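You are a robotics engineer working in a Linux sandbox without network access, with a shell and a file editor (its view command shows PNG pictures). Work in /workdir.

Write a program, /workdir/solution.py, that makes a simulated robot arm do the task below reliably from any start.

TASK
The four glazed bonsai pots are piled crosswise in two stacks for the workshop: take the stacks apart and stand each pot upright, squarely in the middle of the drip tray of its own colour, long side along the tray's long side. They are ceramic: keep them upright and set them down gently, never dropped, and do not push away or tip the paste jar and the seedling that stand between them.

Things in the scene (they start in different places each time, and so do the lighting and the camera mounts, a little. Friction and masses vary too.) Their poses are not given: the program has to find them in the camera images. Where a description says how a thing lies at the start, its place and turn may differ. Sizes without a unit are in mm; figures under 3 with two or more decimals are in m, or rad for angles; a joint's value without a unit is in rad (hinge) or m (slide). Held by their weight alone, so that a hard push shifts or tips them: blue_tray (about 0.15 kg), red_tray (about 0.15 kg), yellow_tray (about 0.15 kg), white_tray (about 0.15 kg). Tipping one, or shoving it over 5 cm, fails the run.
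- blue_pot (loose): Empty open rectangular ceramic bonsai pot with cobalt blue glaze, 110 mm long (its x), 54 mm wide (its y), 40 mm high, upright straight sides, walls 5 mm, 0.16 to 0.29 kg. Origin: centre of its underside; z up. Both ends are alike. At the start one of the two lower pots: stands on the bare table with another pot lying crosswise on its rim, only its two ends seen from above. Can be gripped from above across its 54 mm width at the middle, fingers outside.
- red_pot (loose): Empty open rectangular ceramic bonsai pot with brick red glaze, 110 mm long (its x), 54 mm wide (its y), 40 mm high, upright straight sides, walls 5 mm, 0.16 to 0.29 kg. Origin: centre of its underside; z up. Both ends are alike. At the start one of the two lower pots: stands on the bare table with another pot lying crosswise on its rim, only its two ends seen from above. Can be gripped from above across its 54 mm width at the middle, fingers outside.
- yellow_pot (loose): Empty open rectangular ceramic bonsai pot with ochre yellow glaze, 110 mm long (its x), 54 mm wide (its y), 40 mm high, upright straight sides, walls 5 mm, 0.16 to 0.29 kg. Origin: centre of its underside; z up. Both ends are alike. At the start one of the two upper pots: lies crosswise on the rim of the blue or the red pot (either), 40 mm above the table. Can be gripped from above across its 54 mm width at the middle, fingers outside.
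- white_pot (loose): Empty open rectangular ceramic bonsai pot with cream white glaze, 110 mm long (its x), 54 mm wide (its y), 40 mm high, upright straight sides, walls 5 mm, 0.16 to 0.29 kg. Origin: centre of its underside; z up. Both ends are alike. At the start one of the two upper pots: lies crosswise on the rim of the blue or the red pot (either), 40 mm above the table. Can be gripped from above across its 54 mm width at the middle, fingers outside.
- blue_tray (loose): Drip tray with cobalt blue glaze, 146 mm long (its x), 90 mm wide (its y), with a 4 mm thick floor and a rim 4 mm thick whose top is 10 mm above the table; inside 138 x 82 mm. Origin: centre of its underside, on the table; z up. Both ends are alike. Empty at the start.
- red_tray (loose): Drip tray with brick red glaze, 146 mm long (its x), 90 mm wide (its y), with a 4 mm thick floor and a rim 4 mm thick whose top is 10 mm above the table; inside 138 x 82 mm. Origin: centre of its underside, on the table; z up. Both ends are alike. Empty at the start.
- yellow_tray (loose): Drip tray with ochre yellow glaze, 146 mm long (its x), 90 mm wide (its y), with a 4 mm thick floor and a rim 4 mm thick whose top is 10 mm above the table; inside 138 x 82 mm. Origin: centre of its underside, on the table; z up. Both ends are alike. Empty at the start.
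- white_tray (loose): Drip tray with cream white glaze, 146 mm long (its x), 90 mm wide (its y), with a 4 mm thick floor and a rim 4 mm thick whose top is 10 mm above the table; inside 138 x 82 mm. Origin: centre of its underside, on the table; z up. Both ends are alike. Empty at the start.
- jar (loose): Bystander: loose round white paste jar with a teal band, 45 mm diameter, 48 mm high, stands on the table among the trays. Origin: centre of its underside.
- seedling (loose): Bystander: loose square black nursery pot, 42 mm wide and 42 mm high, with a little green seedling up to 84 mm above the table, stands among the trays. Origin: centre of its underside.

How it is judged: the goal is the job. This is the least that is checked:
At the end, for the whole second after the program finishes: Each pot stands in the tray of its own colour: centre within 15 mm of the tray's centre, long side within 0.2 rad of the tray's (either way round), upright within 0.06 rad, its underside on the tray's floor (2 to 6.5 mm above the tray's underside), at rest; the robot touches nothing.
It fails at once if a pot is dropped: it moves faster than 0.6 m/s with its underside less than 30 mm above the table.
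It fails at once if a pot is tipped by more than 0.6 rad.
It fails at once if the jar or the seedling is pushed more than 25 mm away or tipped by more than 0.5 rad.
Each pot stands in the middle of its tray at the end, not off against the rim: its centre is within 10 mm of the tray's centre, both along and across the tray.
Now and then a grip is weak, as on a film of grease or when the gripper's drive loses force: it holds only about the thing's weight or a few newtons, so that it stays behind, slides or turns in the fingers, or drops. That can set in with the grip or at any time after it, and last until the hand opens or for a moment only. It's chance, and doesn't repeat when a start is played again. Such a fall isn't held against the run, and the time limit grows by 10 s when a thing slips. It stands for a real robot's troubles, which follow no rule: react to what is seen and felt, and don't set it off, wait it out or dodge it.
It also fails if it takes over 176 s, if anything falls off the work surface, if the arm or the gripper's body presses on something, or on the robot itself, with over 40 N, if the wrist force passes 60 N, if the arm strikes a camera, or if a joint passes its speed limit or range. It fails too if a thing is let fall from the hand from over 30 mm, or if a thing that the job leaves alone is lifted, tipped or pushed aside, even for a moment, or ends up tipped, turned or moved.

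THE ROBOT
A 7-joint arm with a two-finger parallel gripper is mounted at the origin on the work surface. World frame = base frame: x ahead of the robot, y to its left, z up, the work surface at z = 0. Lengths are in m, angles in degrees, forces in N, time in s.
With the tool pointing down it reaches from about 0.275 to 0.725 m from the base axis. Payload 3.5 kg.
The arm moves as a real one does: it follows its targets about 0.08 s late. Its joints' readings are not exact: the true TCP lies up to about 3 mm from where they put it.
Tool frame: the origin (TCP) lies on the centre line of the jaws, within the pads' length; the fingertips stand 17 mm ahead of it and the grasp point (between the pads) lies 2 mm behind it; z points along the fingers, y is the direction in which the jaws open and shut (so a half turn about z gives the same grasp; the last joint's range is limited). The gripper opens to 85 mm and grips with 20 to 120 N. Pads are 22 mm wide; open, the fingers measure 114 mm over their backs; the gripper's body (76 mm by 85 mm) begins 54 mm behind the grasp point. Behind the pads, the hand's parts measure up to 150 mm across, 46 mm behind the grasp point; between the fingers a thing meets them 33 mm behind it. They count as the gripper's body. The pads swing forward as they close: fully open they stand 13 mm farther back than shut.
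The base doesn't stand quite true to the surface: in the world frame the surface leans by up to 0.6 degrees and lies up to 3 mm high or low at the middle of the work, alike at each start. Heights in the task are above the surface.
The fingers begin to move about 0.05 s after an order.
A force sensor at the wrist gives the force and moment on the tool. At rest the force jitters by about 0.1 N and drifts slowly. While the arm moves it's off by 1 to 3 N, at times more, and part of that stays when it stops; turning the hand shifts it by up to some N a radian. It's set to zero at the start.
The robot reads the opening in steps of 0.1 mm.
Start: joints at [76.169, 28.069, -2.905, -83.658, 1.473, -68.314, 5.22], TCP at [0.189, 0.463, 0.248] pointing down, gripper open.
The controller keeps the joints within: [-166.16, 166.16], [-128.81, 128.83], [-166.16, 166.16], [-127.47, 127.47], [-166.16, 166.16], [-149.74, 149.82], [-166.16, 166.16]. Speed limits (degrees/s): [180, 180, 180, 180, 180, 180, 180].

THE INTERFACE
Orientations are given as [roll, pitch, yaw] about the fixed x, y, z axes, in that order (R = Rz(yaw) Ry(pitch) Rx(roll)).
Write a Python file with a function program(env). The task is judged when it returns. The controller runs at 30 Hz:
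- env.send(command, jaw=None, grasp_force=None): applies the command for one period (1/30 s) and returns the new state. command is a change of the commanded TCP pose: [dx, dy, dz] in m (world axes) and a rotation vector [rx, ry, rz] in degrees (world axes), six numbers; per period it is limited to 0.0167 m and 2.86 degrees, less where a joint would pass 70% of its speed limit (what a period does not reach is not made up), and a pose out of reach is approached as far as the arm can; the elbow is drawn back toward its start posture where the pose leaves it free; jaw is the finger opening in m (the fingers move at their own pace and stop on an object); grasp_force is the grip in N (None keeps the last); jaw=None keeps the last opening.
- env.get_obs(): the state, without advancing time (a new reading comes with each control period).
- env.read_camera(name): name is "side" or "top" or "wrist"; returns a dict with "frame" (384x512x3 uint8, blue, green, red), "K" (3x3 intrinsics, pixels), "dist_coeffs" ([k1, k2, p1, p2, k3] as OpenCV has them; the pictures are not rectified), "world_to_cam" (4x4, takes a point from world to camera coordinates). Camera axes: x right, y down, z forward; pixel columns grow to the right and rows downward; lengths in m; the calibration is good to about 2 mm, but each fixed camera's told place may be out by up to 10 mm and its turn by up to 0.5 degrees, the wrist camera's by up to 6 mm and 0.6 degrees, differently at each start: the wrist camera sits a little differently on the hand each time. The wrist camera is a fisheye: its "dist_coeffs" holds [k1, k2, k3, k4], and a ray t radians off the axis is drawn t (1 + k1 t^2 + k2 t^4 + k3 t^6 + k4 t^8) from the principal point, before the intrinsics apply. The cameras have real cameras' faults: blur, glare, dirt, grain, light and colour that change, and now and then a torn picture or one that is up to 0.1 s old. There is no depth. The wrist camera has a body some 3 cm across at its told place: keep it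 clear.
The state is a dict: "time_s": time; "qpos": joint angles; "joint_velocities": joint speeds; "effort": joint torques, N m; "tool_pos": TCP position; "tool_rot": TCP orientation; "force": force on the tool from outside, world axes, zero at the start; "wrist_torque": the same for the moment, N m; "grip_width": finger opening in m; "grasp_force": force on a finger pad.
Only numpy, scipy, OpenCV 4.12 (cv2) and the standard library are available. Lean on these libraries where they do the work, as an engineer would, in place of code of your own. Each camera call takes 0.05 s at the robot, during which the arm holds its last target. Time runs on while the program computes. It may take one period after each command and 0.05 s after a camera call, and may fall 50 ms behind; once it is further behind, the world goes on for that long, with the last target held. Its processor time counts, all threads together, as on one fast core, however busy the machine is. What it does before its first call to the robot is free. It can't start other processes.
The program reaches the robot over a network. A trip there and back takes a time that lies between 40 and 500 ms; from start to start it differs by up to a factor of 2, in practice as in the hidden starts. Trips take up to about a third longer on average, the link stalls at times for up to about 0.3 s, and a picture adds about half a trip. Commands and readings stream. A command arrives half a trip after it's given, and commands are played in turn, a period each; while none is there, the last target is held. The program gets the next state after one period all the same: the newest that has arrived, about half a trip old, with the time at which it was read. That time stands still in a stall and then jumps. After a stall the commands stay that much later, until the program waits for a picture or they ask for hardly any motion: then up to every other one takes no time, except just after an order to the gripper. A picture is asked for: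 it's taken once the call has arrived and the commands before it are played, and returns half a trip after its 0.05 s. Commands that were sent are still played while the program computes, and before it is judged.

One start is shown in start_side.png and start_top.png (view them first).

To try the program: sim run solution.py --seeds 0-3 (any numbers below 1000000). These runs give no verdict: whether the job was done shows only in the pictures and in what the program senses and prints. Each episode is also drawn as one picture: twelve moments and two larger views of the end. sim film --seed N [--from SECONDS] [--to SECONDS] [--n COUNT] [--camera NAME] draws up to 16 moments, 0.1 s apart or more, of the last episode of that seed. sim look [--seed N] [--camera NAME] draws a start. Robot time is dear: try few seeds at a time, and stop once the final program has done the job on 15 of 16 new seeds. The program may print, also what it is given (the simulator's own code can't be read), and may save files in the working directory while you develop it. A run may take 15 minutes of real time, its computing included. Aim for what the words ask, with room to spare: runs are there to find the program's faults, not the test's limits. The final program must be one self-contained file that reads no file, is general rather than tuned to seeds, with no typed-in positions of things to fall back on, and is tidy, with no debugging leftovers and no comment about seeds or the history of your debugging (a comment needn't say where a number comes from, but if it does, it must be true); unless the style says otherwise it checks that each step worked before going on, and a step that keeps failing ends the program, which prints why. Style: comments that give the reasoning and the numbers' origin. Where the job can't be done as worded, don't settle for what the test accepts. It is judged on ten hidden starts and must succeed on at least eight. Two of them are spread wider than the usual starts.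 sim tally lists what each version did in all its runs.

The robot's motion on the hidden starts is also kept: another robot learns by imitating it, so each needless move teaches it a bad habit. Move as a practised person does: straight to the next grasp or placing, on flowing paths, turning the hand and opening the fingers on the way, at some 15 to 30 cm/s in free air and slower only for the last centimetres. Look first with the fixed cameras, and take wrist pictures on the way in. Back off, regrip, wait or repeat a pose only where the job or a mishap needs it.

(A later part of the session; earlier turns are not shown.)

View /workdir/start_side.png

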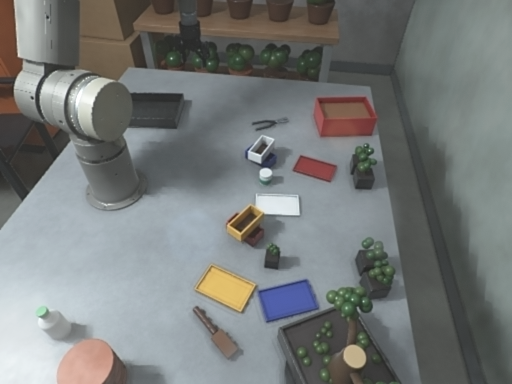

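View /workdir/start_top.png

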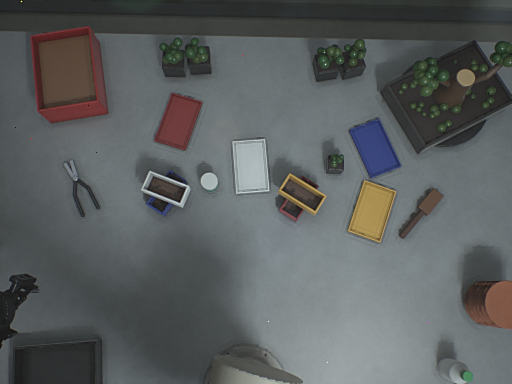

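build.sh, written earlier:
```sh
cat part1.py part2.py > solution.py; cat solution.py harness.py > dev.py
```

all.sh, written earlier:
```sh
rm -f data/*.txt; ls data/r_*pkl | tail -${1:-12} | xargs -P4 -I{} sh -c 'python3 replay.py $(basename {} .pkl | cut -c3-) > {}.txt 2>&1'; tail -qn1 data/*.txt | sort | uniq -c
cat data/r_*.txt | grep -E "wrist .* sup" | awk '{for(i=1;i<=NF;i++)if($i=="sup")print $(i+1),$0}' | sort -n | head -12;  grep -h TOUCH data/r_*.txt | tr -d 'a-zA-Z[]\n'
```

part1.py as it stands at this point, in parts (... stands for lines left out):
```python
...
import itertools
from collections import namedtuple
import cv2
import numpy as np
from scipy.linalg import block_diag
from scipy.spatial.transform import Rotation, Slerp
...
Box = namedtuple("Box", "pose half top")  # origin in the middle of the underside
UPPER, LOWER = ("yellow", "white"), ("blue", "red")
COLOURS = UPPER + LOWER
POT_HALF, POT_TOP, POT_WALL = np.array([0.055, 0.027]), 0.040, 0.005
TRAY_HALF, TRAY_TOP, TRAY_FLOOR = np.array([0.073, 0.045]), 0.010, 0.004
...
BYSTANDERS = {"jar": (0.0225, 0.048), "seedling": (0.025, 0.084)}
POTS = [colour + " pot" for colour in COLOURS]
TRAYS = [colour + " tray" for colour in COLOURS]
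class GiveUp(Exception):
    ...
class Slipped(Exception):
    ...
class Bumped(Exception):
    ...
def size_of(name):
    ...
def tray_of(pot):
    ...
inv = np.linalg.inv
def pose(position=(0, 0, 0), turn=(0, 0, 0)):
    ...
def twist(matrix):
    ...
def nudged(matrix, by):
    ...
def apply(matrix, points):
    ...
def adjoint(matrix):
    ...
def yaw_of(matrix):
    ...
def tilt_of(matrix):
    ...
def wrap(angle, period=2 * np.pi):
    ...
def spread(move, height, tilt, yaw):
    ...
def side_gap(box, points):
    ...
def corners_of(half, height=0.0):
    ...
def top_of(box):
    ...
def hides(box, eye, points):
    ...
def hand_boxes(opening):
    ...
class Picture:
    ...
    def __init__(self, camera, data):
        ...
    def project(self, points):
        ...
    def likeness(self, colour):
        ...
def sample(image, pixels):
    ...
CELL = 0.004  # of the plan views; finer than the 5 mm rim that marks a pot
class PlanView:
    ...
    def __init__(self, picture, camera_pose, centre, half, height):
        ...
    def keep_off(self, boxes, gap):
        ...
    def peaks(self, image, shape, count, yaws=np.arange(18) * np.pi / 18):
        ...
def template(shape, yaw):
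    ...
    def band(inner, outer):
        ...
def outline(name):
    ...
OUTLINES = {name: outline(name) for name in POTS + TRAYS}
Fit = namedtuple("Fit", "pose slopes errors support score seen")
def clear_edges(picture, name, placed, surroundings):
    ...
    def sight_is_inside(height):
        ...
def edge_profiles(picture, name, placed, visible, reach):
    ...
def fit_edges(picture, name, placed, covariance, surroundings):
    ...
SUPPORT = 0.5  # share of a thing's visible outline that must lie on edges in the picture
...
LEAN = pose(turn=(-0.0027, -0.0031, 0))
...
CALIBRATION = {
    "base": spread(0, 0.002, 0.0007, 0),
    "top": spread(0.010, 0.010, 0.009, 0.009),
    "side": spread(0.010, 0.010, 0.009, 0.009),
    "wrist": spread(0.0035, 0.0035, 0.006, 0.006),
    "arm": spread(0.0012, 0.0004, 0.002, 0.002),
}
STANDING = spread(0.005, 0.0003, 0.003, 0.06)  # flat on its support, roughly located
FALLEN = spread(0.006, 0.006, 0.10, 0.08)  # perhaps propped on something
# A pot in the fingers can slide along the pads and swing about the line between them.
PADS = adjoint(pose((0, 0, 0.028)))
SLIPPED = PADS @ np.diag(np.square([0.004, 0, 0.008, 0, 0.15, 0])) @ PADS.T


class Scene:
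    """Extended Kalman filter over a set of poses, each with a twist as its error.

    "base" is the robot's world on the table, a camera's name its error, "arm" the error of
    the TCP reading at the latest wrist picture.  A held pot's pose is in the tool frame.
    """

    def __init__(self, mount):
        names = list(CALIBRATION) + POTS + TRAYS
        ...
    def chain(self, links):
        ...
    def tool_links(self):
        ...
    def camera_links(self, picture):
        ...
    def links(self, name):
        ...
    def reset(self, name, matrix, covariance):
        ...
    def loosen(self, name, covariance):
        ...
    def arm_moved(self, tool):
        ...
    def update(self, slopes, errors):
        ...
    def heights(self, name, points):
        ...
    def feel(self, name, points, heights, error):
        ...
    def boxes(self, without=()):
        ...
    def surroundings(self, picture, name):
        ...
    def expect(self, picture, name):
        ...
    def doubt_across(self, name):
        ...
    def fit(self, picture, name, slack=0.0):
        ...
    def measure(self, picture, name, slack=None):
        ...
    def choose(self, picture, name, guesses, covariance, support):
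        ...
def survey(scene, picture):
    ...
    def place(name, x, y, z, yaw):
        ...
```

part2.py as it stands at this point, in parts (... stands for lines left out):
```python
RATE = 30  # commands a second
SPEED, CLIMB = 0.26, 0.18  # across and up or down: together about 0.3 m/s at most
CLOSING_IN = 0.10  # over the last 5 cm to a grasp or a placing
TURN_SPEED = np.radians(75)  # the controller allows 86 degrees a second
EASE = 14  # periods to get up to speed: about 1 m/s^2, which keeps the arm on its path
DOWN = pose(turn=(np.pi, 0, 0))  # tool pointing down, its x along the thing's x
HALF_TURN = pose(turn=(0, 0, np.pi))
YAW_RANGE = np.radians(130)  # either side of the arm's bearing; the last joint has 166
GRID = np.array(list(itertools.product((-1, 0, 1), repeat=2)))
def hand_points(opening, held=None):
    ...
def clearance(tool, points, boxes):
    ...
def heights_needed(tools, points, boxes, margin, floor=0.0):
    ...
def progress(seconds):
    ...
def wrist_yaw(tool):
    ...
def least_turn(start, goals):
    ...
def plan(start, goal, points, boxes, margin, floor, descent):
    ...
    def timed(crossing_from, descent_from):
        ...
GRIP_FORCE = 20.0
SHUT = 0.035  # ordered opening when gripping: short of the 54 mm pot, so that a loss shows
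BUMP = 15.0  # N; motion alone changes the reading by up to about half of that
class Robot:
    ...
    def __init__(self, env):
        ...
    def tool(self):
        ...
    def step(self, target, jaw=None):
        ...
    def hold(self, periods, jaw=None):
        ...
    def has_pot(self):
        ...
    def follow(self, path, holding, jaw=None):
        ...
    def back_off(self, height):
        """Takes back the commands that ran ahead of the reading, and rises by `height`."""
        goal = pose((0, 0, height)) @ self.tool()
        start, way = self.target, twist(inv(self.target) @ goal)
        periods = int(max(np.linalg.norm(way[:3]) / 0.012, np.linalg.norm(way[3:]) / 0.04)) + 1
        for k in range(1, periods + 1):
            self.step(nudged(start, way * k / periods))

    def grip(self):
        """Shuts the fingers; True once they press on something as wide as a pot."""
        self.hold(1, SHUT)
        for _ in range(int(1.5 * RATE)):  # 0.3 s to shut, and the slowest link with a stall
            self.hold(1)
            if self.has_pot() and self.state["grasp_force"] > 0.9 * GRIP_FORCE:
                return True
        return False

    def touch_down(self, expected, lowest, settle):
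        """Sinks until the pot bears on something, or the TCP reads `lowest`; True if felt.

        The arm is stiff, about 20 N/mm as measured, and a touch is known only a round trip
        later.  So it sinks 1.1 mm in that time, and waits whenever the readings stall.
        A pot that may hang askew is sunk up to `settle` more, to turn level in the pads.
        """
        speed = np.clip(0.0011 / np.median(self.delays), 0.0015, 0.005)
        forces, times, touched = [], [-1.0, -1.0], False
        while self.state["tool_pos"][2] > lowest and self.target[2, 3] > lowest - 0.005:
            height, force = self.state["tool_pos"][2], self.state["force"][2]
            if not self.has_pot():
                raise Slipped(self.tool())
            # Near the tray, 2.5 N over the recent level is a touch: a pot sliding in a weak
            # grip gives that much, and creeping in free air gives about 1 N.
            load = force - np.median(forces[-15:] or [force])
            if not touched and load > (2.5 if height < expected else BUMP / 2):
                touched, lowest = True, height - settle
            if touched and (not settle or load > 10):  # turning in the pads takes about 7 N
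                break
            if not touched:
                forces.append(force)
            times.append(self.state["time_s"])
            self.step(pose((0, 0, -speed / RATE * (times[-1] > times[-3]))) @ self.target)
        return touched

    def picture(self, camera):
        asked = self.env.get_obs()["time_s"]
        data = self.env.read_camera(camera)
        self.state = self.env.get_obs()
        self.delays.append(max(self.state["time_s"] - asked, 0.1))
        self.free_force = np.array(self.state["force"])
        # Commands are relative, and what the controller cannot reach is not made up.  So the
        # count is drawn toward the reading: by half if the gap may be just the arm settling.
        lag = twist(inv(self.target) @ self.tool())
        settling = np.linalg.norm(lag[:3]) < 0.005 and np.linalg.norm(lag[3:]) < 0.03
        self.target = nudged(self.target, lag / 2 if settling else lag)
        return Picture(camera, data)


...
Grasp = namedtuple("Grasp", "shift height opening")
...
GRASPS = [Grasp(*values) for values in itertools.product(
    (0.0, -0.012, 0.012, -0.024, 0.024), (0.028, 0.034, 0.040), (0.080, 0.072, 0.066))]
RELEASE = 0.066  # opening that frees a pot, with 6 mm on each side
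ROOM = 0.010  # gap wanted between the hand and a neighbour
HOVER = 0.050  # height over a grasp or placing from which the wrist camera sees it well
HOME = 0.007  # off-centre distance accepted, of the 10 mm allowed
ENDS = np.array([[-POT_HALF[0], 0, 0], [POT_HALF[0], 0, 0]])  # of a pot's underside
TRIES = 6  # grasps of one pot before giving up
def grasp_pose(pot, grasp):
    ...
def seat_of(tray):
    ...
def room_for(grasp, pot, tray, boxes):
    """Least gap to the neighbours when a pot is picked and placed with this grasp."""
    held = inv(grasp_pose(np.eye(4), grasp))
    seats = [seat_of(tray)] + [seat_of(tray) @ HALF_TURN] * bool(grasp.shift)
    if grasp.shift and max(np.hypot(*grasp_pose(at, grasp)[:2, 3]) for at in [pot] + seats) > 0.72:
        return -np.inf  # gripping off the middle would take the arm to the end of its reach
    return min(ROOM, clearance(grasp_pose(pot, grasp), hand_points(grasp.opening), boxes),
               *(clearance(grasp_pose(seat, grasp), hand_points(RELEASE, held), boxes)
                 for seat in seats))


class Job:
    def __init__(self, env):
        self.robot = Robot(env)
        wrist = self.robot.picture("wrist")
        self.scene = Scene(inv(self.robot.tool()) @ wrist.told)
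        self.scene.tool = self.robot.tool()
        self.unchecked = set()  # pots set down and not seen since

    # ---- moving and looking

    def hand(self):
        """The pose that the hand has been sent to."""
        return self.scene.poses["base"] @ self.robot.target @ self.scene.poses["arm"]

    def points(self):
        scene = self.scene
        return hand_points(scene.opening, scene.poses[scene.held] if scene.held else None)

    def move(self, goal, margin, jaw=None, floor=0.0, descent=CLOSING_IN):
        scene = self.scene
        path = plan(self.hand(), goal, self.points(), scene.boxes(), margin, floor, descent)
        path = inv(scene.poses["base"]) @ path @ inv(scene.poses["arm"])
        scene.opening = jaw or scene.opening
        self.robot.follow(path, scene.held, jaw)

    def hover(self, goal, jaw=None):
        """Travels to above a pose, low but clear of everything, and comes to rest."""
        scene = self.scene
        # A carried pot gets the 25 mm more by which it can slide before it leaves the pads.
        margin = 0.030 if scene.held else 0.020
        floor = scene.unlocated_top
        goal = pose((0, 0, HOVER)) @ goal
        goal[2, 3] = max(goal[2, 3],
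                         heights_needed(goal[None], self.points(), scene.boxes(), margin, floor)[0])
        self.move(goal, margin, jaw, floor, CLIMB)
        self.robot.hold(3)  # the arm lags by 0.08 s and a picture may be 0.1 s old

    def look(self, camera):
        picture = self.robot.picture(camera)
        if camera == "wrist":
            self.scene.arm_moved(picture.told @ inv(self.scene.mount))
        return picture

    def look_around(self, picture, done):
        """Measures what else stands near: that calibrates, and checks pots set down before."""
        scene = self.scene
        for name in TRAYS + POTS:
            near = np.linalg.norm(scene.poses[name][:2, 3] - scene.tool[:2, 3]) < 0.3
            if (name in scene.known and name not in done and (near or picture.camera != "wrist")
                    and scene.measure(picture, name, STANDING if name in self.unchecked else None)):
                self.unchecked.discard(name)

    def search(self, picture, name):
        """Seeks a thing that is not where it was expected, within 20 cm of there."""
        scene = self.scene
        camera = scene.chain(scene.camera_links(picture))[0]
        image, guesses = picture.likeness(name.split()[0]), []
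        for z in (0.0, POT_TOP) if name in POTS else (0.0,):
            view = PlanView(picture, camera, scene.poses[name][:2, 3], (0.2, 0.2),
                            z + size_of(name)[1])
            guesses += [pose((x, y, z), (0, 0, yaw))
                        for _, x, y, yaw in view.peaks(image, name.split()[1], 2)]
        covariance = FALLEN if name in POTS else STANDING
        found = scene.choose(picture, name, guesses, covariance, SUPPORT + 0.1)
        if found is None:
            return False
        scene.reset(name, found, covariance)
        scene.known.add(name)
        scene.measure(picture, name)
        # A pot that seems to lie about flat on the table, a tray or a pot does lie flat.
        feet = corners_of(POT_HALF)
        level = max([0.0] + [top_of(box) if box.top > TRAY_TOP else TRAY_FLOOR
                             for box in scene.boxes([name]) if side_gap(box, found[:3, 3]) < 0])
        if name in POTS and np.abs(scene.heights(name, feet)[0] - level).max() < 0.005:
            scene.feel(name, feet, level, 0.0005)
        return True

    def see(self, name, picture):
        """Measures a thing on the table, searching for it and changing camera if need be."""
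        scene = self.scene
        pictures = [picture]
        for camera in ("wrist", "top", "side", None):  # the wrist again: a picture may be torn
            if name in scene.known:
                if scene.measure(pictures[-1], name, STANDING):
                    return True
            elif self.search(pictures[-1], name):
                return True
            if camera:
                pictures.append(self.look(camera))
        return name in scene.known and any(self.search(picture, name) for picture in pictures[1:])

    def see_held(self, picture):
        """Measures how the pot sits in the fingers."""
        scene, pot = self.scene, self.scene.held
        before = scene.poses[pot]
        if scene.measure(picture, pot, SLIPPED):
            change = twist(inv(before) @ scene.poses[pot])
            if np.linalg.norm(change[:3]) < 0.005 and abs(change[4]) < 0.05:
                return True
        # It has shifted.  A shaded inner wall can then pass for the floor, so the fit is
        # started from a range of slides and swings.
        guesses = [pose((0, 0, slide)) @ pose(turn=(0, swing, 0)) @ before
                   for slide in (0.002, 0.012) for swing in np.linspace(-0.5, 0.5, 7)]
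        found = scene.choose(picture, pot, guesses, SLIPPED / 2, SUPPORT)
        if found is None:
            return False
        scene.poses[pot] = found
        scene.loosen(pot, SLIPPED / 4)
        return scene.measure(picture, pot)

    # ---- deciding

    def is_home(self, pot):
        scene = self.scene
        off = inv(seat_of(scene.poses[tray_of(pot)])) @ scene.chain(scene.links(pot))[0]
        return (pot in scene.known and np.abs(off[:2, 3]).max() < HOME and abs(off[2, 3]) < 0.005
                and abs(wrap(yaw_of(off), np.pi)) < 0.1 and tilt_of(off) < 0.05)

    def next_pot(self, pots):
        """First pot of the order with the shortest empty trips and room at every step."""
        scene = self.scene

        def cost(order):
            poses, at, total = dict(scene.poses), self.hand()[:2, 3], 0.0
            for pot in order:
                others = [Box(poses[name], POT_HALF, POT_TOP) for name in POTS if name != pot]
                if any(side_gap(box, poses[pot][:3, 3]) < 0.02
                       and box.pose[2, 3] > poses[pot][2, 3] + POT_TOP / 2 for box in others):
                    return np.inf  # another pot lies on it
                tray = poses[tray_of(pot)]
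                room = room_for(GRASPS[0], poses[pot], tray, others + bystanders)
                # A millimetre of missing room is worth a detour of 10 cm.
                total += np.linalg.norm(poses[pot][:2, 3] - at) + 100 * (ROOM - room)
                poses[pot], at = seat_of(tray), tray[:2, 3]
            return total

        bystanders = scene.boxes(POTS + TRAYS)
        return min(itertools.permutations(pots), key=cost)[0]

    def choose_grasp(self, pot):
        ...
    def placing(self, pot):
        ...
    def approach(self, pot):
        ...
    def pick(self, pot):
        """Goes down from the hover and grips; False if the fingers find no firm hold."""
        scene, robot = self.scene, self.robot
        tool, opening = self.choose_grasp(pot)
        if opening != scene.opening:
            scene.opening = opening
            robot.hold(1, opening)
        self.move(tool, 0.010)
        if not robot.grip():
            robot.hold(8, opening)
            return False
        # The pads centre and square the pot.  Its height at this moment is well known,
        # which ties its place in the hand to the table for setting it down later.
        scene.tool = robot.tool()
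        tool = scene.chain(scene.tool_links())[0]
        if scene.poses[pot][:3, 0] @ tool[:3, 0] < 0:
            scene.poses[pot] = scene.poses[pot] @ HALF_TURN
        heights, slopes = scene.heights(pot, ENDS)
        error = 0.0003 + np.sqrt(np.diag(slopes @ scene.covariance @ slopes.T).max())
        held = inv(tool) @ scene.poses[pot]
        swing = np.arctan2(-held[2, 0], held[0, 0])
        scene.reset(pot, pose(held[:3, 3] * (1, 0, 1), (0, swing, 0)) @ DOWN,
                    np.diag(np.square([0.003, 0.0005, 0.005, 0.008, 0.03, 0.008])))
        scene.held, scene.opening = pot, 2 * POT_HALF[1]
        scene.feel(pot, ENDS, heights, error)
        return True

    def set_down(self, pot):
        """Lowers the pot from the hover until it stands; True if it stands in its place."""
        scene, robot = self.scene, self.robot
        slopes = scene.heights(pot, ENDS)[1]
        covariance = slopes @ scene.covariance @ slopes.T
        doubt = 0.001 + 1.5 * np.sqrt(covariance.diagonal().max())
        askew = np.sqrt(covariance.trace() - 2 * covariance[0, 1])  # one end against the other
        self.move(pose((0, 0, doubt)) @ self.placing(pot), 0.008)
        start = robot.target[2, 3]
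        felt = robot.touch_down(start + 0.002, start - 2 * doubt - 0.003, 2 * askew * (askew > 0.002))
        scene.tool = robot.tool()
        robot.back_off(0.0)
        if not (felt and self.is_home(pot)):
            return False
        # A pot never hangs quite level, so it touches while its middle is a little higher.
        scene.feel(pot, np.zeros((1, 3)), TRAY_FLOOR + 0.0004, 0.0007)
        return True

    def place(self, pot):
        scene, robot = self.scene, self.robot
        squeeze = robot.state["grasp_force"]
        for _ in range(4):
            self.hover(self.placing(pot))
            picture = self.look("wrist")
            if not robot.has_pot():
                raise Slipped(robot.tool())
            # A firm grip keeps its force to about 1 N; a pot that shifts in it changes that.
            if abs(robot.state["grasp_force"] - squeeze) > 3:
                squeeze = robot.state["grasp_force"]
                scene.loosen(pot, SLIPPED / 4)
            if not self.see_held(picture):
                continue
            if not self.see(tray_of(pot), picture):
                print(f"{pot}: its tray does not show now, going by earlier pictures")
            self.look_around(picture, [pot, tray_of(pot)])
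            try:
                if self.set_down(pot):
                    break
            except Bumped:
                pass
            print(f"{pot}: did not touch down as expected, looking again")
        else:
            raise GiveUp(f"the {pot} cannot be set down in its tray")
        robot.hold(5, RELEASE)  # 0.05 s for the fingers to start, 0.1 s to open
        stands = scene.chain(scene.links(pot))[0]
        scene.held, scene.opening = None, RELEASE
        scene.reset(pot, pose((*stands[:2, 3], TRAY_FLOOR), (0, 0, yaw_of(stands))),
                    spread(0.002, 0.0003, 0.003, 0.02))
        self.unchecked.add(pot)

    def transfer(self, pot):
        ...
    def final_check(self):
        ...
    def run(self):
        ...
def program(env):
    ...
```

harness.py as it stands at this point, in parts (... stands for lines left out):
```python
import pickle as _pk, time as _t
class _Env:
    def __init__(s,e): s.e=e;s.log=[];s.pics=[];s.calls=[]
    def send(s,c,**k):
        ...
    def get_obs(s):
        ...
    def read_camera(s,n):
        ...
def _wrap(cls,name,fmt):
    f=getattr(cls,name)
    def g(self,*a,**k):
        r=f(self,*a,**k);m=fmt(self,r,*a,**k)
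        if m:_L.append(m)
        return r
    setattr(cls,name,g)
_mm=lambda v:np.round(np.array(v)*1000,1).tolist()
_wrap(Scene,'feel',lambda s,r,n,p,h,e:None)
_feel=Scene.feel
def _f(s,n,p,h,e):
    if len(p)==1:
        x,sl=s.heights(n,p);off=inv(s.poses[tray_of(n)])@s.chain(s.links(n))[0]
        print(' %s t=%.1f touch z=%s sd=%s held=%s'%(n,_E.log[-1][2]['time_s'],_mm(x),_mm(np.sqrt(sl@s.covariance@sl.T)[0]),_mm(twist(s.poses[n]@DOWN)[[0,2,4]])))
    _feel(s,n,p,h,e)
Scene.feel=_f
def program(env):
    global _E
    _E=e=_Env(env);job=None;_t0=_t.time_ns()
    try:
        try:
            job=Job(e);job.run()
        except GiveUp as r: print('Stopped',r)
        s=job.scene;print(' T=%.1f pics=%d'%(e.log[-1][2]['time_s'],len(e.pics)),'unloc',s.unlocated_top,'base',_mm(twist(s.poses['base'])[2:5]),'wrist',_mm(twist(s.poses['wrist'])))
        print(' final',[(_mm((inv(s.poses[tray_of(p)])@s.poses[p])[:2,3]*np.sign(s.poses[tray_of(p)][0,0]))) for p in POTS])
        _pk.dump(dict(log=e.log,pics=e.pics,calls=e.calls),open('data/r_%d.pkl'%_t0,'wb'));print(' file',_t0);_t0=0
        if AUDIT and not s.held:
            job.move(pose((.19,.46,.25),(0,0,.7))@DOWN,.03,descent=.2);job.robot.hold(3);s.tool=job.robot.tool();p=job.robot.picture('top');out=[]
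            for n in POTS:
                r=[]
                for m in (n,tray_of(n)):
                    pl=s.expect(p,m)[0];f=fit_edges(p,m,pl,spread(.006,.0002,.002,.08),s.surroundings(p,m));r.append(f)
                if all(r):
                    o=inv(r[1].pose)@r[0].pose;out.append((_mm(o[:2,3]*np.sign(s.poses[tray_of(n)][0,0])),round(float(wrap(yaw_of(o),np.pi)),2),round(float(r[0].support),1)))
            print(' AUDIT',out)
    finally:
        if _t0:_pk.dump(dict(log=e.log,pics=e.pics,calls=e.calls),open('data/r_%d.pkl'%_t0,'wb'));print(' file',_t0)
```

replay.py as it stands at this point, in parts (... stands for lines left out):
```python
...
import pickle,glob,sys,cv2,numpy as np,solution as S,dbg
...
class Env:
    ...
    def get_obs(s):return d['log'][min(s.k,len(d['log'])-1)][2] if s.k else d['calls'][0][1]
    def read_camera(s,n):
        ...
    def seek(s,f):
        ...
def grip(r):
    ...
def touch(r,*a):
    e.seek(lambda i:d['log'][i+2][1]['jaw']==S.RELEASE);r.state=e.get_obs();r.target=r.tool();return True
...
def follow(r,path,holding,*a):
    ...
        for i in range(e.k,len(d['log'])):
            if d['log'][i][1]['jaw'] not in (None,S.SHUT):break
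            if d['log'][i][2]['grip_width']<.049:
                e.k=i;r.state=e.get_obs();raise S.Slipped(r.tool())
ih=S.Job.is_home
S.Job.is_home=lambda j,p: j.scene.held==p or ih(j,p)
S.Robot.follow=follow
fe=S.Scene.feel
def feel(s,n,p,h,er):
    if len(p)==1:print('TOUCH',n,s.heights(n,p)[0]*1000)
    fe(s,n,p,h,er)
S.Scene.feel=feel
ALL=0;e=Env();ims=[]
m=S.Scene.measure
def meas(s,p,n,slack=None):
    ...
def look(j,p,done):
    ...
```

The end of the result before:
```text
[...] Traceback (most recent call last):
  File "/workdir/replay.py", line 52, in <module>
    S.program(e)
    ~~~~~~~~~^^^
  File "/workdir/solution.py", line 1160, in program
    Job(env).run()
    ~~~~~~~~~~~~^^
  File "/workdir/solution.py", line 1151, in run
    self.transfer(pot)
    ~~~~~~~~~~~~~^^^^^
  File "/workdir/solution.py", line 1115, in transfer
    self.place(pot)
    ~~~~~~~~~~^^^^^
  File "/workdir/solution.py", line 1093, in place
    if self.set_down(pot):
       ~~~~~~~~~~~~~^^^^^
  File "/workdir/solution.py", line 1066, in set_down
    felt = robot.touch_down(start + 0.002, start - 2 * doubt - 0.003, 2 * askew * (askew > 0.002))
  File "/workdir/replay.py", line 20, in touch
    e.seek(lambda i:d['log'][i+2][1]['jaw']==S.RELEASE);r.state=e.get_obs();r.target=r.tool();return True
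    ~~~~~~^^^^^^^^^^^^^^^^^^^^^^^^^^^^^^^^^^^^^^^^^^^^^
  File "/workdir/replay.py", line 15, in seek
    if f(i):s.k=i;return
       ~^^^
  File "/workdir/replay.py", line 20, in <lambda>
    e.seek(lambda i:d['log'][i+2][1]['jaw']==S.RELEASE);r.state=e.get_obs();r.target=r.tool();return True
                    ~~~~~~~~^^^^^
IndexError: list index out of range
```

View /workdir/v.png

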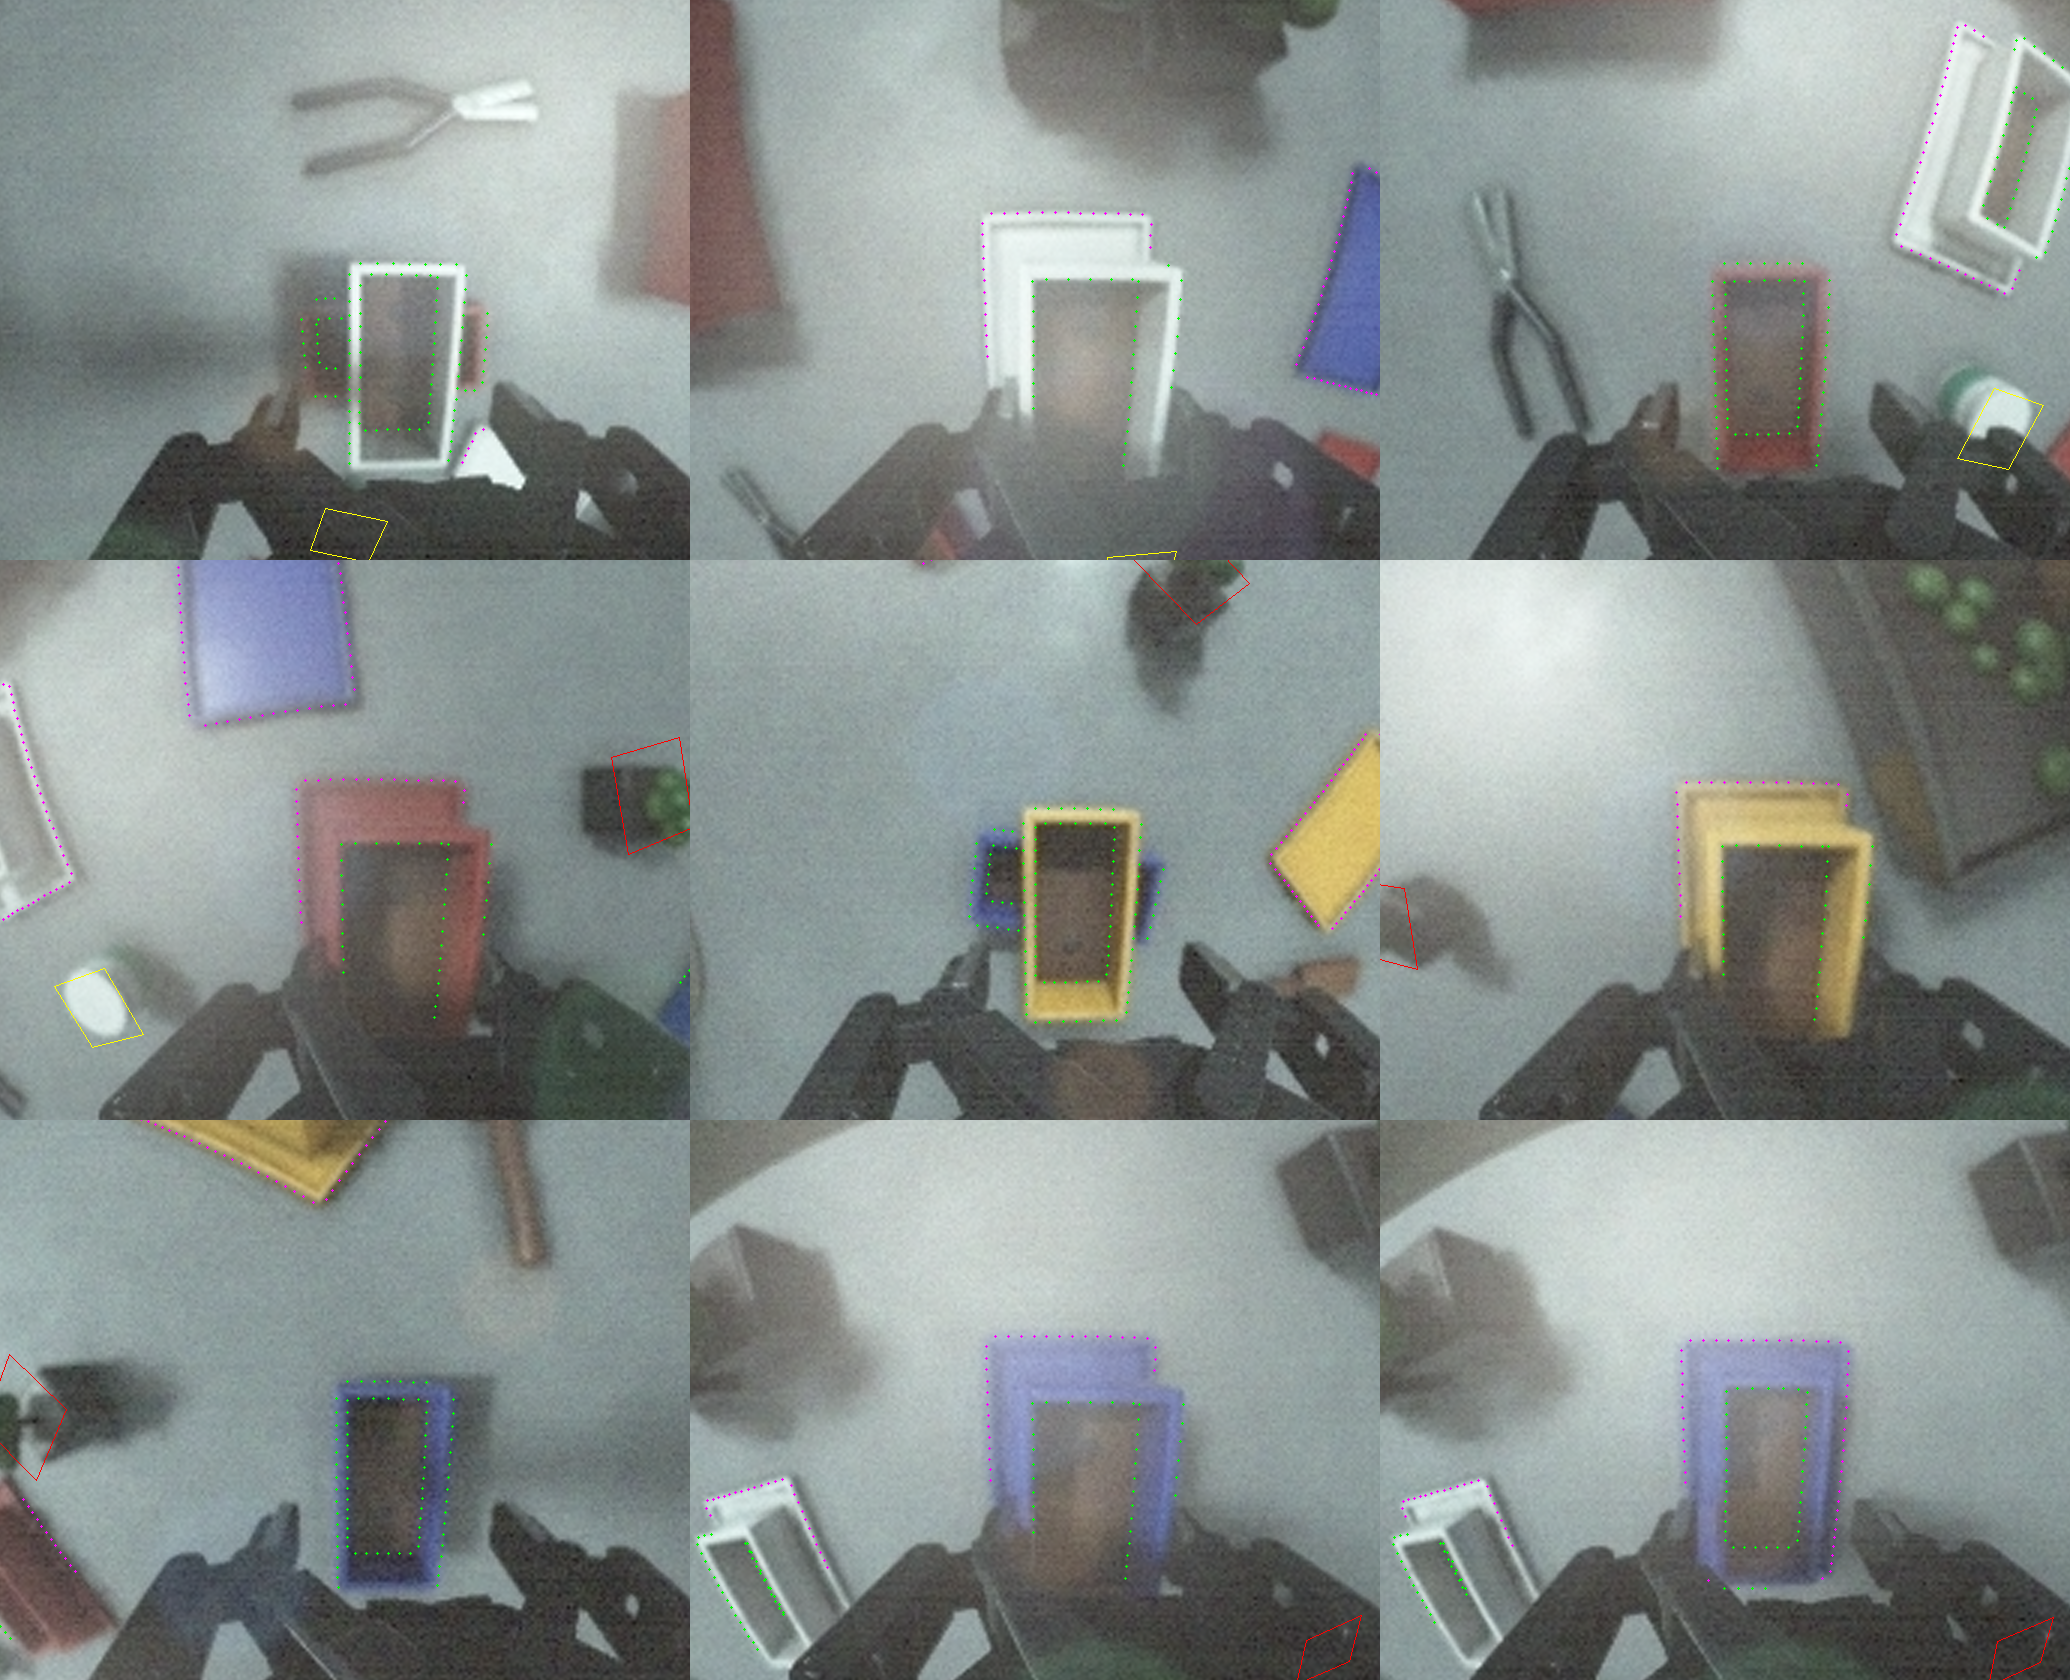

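```bash
cd /workdir; cat > slips.py <<'E'
import pickle,glob,numpy as np
for f in sorted(glob.glob('data/r_*pkl'))[2:]:
    L=pickle.load(open(f,'rb'))['log'];S=[i for i,l in enumerate(L) if l[1]['jaw']==.035]
    for i in S:
        e=next((j for j in range(i+1,len(L)) if L[j][1]['jaw']),len(L)-1);g=next((j for j in range(i,e) if L[j][2]['grasp_force']>15),None)
        if g is None:print(f[-13:-4],'nogrip');continue
        F=np.array([l[2]['grasp_force'] for l in L[g:e]]);W=np.array([l[2]['grip_width'] for l in L[g:e]]);T=np.array([l[2]['time_s'] for l in L[g:e]]);T-=T[0]
        p,q=L[g+3][2]['tool_pos'],L[e-1][2]['tool_pos'];res=(q[2]-p[2]-.004+.04*(p[2]>.055)-(q-p)[:2]@[-.0031,.0027])*1000
        if W.min()<.049:k=np.argmax(W<.0525);print(f[-13:-4],'LOST at %.2f'%T[k],'lift %.0f'%((L[g+k][2]['tool_pos'][2]-p[2])*1000),F[max(k-12,0):k+1].round(0));continue
        f0=np.median(F[1:12]);dv=np.abs(F[:-4]-f0)
        if abs(res)>1 or dv[3:].max()>1.8:
            k=3+np.argmax(dv[3:]>1.8);print(f[-13:-4],'res %.1f'%res,'f0 %.1f'%f0,'onset %.2f of %.2f'%(T[k],T[-1]),F[max(k-5,0):k+8].round(0),'end %.1f'%F[-8],W[-8].round(4))
E
python3 slips.py; python3 - <<'E'
import pickle,glob,cv2
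d=pickle.load(open(glob.glob('/workdir/data/r_*902175871199.pkl')[0],'rb'))
cv2.imwrite('/workdir/v.png',cv2.resize(cv2.hconcat([d['pics'][i]['frame'][135:260,205:320] for i in(-3,-1)]),None,fx=6,fy=6,interpolation=cv2.INTER_CUBIC))
E
wc part1.py part2.py
```

View /workdir/v.png

View /workdir/pics/film_34_122.png

```text
049723604 res 6.6 f0 22.6 onset 2.13 of 5.54 [22. 22. 22. 22. 21. 20. 27. 27. 27. 27. 27. 27. 27.] end 26.8 0.0536
049723604 res 5.1 f0 23.0 onset 0.81 of 5.28 [23. 23. 23. 23. 22. 20. 27. 27. 27. 27. 27. 27. 27.] end 27.2 0.0536
914649820 LOST at 0.65 lift 29 [23. 23. 23. 23. 22. 21. 21. 21. 21. 21. 21. 21.  0.]
132886317 res 3.5 f0 22.4 onset 2.64 of 4.43 [22. 22. 22. 22. 22. 28. 28. 28. 28. 28. 28. 28. 28.] end 28.5 0.0536
132886317 res 2.8 f0 23.5 onset 2.19 of 4.12 [23. 23. 23. 23. 22. 22. 21. 23. 23. 23. 23. 23. 23.] end 22.8 0.0537
154284619 res 2.6 f0 22.5 onset 0.09 of 14.17 [22. 23. 22. 22. 23. 22. 22. 22. 22. 22. 22.] end 21.9 0.0537
154284619 res -4.1 f0 23.3 onset 0.10 of 3.33 [23. 23. 23. 23. 23. 23. 23. 23. 23. 23. 23.] end 23.3 0.0537
654615677 res 2.1 f0 22.3 onset 0.10 of 3.23 [22. 22. 22. 23. 22. 22. 22. 22. 22. 22. 22.] end 22.4 0.0537
761902520 LOST at 0.73 lift 34 [22. 22. 22. 22. 22. 21. 21. 21. 21. 21. 21. 21.  0.]
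145417460 LOST at 0.76 lift 32 [6. 6. 6. 6. 5. 5. 5. 4. 4. 4. 5. 5. 0.]
145417460 res 5.7 f0 22.7 onset 0.85 of 4.75 [22. 22. 22. 22. 21. 20. 26. 26. 26. 26. 26. 26. 26.] end 26.1 0.0536
676880588 LOST at 0.63 lift 30 [22. 22. 22. 22. 21. 21. 21. 21. 21. 21. 21. 21.  0.]
676880588 LOST at 0.62 lift 30 [14. 11. 11. 10. 10. 10.  9.  8.  7.  6.  6.  7.  0.]
709362614 res 6.2 f0 22.6 onset 0.91 of 4.55 [23. 23. 23. 23. 23. 21. 18. 30. 30. 30. 30. 30. 30.] end 30.6 0.0536
194089440 LOST at 0.77 lift 29 [8. 8. 7. 7. 7. 7. 6. 5. 4. 5. 7. 7. 0.]
091392499 LOST at 0.84 lift 28 [23. 23. 23. 22. 22. 22. 21. 21. 21. 21. 21. 21.  0.]
175871199 res 9.7 f0 22.3 onset 2.55 of 3.48 [22. 22. 22. 22. 22. 26. 26. 26. 26. 26. 26. 26. 26.] end 26.0 0.0536
  599  3757 28524 part1.py
  563  3310 27222 part2.py
 1162  7067 55746 total
```

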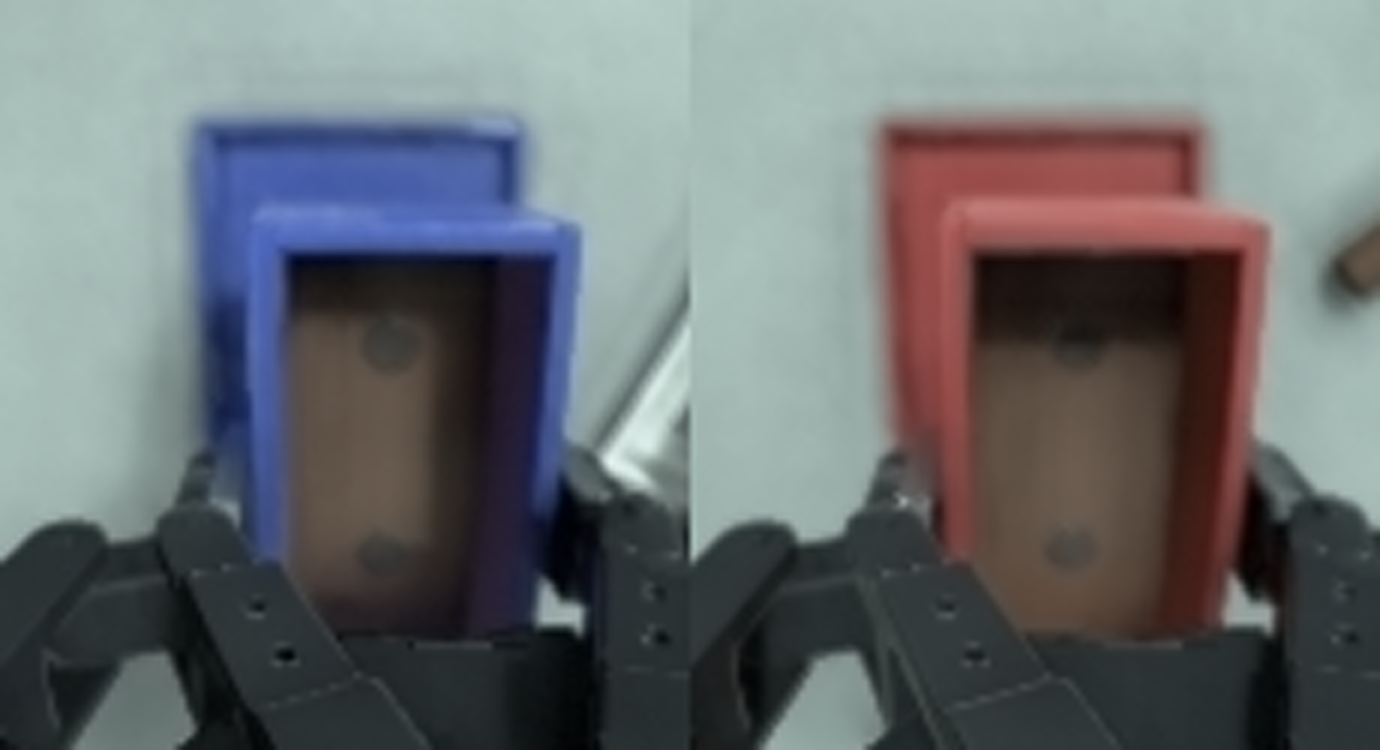

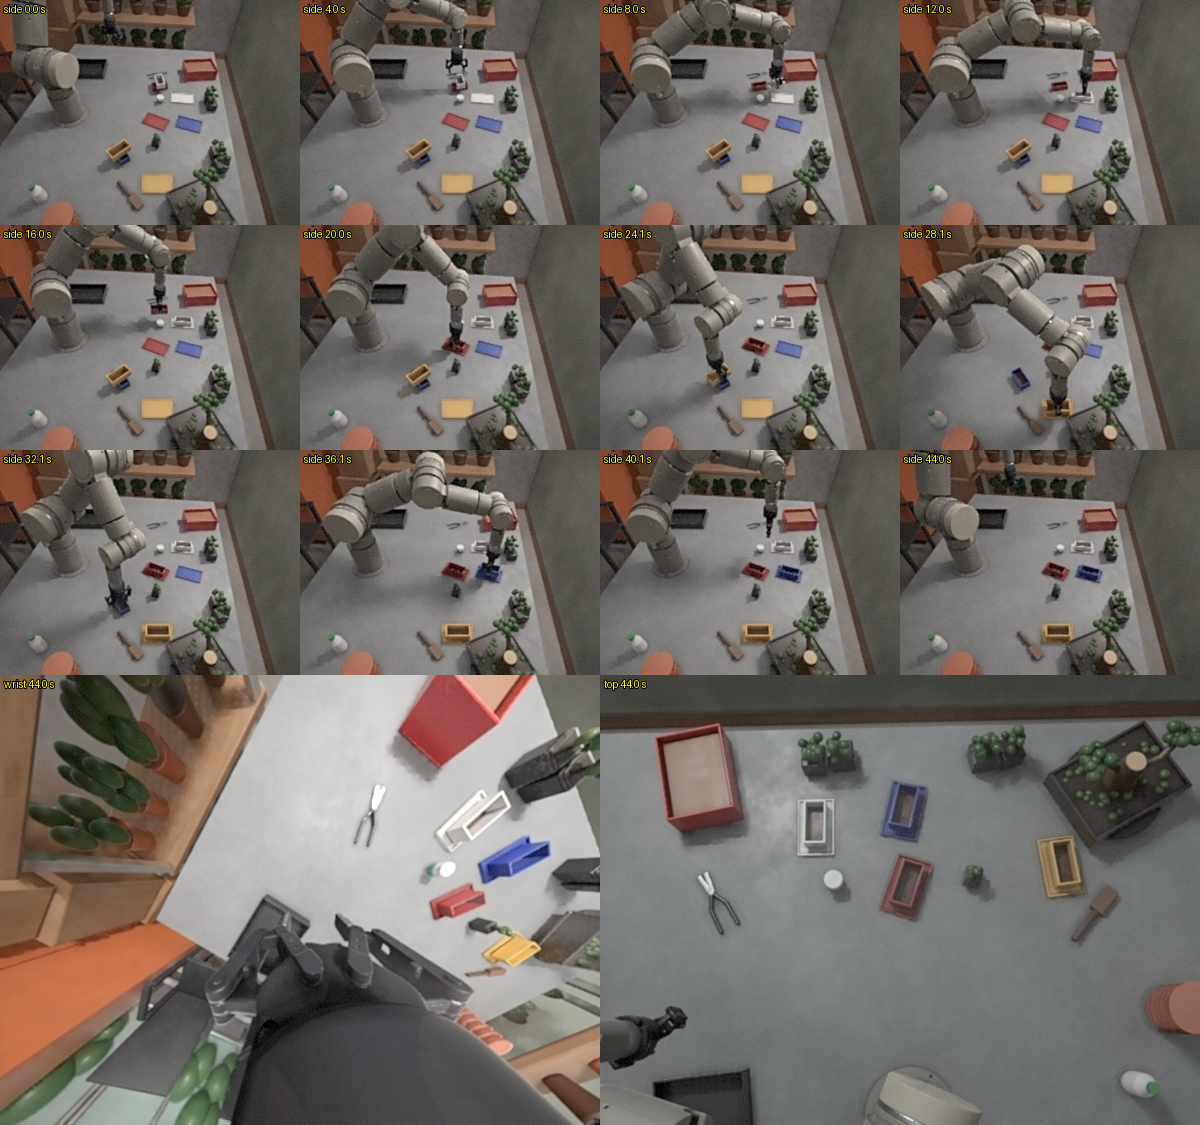

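```bash
cd /workdir; python3 - <<'E'
def rep(a,b):
    global s
    assert s.count(a)==1,a
    s=s.replace(a,b)
def cut(a,b,new):
    global s
    i=s.index(a);j=s.index(b,i);s=s[:i]+new+s[j:]
s=open('part1.py').read()
cut("# A pot in the fingers can slide","\n\nclass Scene",'''# A pot in the fingers can slide along the pads and swing about the line between them, 28 mm
# above its underside.  The brief slips that were measured slid 2 to 7 mm and hardly swung.
ABOUT_PADS = adjoint(pose((0, 0, 0.028)))
SLIPPED = ABOUT_PADS @ np.diag(np.square([0.003, 0, 0.003, 0, 0.04, 0])) @ ABOUT_PADS.T
''')
open('part1.py','w').write(s)
s=open('part2.py').read()
cut("    def grip(self):","    def picture",'''    def grip(self):
        """Shuts the fingers; True once they press firmly on something as wide as a pot."""
        self.hold(1, SHUT)
        on_pot = 0
        for _ in range(int(1.5 * RATE)):  # 0.3 s to shut, and the slowest link with a stall
            self.hold(1)
            on_pot += self.has_pot()
            if self.has_pot() and self.state["grasp_force"] > 0.9 * GRIP_FORCE:
                return True
            if on_pot > 12:  # the force is up within 3 periods; the rest allows for a stall
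                break
        return False

    def touch_down(self, expected, lowest, settle):
        """Sinks until the pot bears on something; returns the TCP height there, or None.

        The arm is stiff, about 20 N/mm as measured, and a touch is known only a round trip
        later.  So in that time it sinks 2.2 mm at most, and 1.1 mm near the expected height,
        and it waits whenever the readings stall.  A pot that may hang askew is sunk up to
        `settle` more, so that it turns level in the pads.
        """
        delay = np.clip(np.median(self.delays), 0.22, 0.8)
        forces, times, touched = [], [-1.0, -1.0], None
        while self.state["tool_pos"][2] > lowest and self.target[2, 3] > lowest - 0.005:
            height, force = self.state["tool_pos"][2], self.state["force"][2]
            if not self.has_pot():
                raise Slipped(self.tool())
            load = force - np.median(forces[-15:] or [force])
            # Near the tray 2.5 N is a touch, which even a weak grip can give; creeping in
            # free air gives about 1 N.  Higher up the arm still shakes from braking.
            if touched is None and load > np.interp(height - expected, (0.003, 0.012), (2.5, 7.5)):
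                touched, lowest = height, height - settle
            if touched is None:
                forces.append(force)
            elif not settle or load > 10:  # turning in the pads takes about 7 N
                break
            times.append(self.state["time_s"])
            sink = np.interp(self.target[2, 3] - expected, (0.001, 0.004), (0.0011, 0.0022))
            self.step(pose((0, 0, -sink / delay / RATE * (times[-1] > times[-3]))) @ self.target)
        return touched

''')
rep("self.delays.append(max(self.state[\"time_s\"] - asked, 0.1))","self.delays.append(self.state[\"time_s\"] - asked)")
cut("    def see_held","    # ---- deciding",'''    def see_held(self, picture):
        """Measures how the pot sits in the fingers."""
        scene, pot = self.scene, self.scene.held
        before = scene.poses[pot]
        if scene.measure(picture, pot, SLIPPED):
            change = twist(inv(before) @ scene.poses[pot])
            if np.linalg.norm(change[:3]) < 0.007 and abs(change[4]) < 0.08:
                return True
        # It has shifted far.  A shaded inner wall can then pass for the floor, so the fit is
        # started from a range of slides and swings.
        guesses = [pose((0, 0, slide)) @ pose(turn=(0, swing, 0)) @ before
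                   for slide in (0.003, 0.012) for swing in np.linspace(-0.5, 0.5, 9)]
        found = scene.choose(picture, pot, guesses, 2 * SLIPPED, SUPPORT)
        if found is None:
            return False
        scene.poses[pot] = found
        scene.loosen(pot, 2 * SLIPPED)
        return scene.measure(picture, pot)

''')
cut("    def is_home","    def next_pot",'''    def is_home(self, pot):
        """Whether a pot is squarely in the middle of its tray: on its floor, unless held."""
        scene = self.scene
        off = inv(seat_of(scene.poses[tray_of(pot)])) @ scene.chain(scene.links(pot))[0]
        return (pot in scene.known and np.abs(off[:2, 3]).max() < HOME
                and abs(wrap(yaw_of(off), np.pi)) < 0.1 and tilt_of(off) < 0.05
                and (pot == scene.held or abs(off[2, 3]) < 0.004))

''')
rep('''        if not robot.grip():
            robot.hold(8, opening)
            return False
''','''        while not robot.grip():
            weak, tries = robot.has_pot(), tries + 1
            robot.hold(8, opening)
            if not weak or tries == 2:  # a weak grip is worth one more try from here
                return False
''')
rep('''        self.move(tool, 0.010)
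''','''        self.move(tool, 0.010)
        tries = 0
''')
cut("    def set_down","    def place(",'''    def set_down(self, pot, gripped):
        """Lowers the pot from the hover until it stands; True if it stands in its place.

        `gripped` is the pot's pose in the hand before it was lifted.
        """
        scene, robot = self.scene, self.robot
        slopes = scene.heights(pot, ENDS)[1]
        covariance = slopes @ scene.covariance @ slopes.T
        doubt = np.sqrt(covariance.diagonal().max())
        askew = np.sqrt(covariance.trace() - 2 * covariance[0, 1])  # one end against the other
        # Feeling starts high enough for a slip on the way down, too late to be reacted to.
        # A pot that seems to have risen in the fingers is not trusted to have done so.
        gap = 0.006 + 1.5 * doubt + max(0.0, gripped[2, 3] - scene.poses[pot][2, 3])
        self.move(pose((0, 0, gap)) @ self.placing(pot), 0.008)
        start = robot.target[2, 3]
        touched = robot.touch_down(start - gap + doubt, start - gap - 2 * doubt - 0.004,
                                   2 * askew * (askew > 0.002))
        scene.tool = robot.tool()
        robot.back_off(0.0)
        return touched is not None and touched < start + 0.002 and self.is_home(pot)

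''')
rep('''squeeze = robot.state["grasp_force"]
        for _''','''gripped, squeeze = scene.poses[pot], robot.state["grasp_force"]
        for _''')
rep('''# A firm grip keeps its force to about 1 N; a pot that shifts in it changes that.''','''# A firm grip keeps its force to about 1 N.  After a brief slip it is 4 to 8 N up.''')
rep('''squeeze) > 3:''','''squeeze) > 2.5:''')
rep('''                scene.loosen(pot, SLIPPED / 4)
''','''                scene.poses[pot] = pose((0, 0, 0.005)) @ scene.poses[pot]
                scene.loosen(pot, SLIPPED / 2)
''')
rep("self.set_down(pot):","self.set_down(pot, gripped):")
open('part2.py','w').write(s)

s=open('harness.py').read()
cut("_wrap(Scene,'feel'","def program",'''_sd=Job.set_down
def _f(j,n,g):
    r=_sd(j,n,g);s=j.scene;x,sl=s.heights(n,np.zeros((1,3)))
    print(' %s %s t=%.1f touch z=%s sd=%s held=%s'%(n,r,_E.log[-1][2]['time_s'],_mm(x),_mm(np.sqrt(sl@s.covariance@sl.T)[0]),_mm(twist(s.poses[n]@DOWN)[[0,2,4]])));return r
Job.set_down=_f
''')
open('harness.py','w').write(s)
s=open('replay.py').read()
rep("d['log'][i+2][1]['jaw']==S.RELEASE);r.state=e.get_obs();r.target=r.tool();return True","i+2<len(d['log']) and d['log'][i+2][1]['jaw']==S.RELEASE);r.state=e.get_obs();r.target=r.tool();return -1")
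cut("fe=S.Scene.feel","ALL=0",'''sd=S.Job.set_down
def sdn(j,n,g):
    r=sd(j,n,g);print('TOUCH',n,j.scene.heights(n,np.zeros((1,3)))[0]*1000);return r
S.Job.set_down=sdn
''')
open('replay.py','w').write(s)
E
sh build.sh; python3 held.py; OMP_NUM_THREADS=1 sh all.sh 20 | sed -n '1,8p;$p'; echo; grep -h "held \[" data/*.txt | sed 's/.*held//' | tr -d '[]' | awk '$3>30||$3<26||$5>20||$5<-20'
```

```text
white [11.6, 38.6, 177.7] True [ 3.2 30.  13.4] [1.1 0.9 8.5] true sup 0.99 est sup 0.76
blue [-10.9, 38.1, -251] True [-0.5 29.2  0.9] [1.1 0.9 9.9] true sup 0.91 est sup 0.68
yellow [-14, 37.4, -329] True [ 0.1 28.2  0.6] [1.2 1.  9.9] true sup 0.83 est sup 0.71
white [8.7, 31.2, 255] True [-4.6 27.8  4.4] [1.1 0.9 9.7] true sup 0.69 est sup 0.64
     18 All four pots stand in their trays.
      2 Stopped: log ends.
0.00    wrist yellow pot  False sup 0.00 n 77 innov [-8.2  3.3  0.  -1.7  0.1 28.3] rms 2.62 
0.37    wrist yellow pot  False sup 0.37 n 78 innov [-3.5  3.7 -0.1 -1.   0.  28. ] rms 2.21 
0.38    wrist white pot  False sup 0.38 n 53 innov [-2.8  6.5  0.4  1.1  0.8  5.6] rms 1.42 
0.49    wrist blue pot  False sup 0.49 n 42 innov [  0.   -0.1   0.   -0.2  -0.3 -26.3] rms 2.04 
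0.52    wrist blue pot  True sup 0.52 n 48 innov [ 0.6 -2.7 -0.4 -0.2 -1.8 17.6] rms 2.29 
0.52    wrist red pot  True sup 0.52 n 41 innov [ 0.2 -0.9  0.1 -0.   0.8  2.6] rms 1.08 
   4.3   4.   3.9   4.5   5.9   4.3   3.8   4.   4.1   4.5   4.   3.8   4.2   3.9   4.1   3.8   4.1   3.9   6.7   4.   8.2   3.6   3.9   4.   3.9   3.7   4.3   4.3   4.4   5.1   4.   3.4   3.8   6.8   4.1   4.4   4.3   3.9   4.1   3.9   4.6   4.8   4.3   2.6   4.   4.3   4.3   1.2   3.8   4.2   4.2   3.8   4.3   4.3   4.   4.2   4.2   3.6   4.4   3.9   1.2   3.5   4.4   5.2   3.4   4.   4.   4.1   4.1   3.9   4.1   3.8   2.5   4.5   3.6   4.3   4.5   4.6   3.8   3.4
   3.6   0.1  35.5  -3.  -23.4  -2.5
  10.1   0.1  33.6  -3.5 -21.7  -2.5
  0.6 -0.  25.8  0.9  2.9  0.5
   0.    0.1  31.9  -0.8 -12.7  -2. 
 -1.  -0.1 30.2 -2.2 -5.6 -1.3
  0.4  0.1 30.9 -2.3 -1.2 -3.1
 -2.5  0.2 31.2 -0.8  8.2 -1.2
  1.2  0.  25.9  3.6  2.2  1.2
  0.7  0.6 30.8  0.8 -3.   3.6
  -0.1   0.2  33.9  -2.5 -10.8  -2.7
 -23.2   0.4  31.5   1.   18.9   6. 
  0.6  0.6 30.8  0.4  2.4  0.5
 -0.5 -0.2 31.6 -2.2 -5.6 -2.3
```

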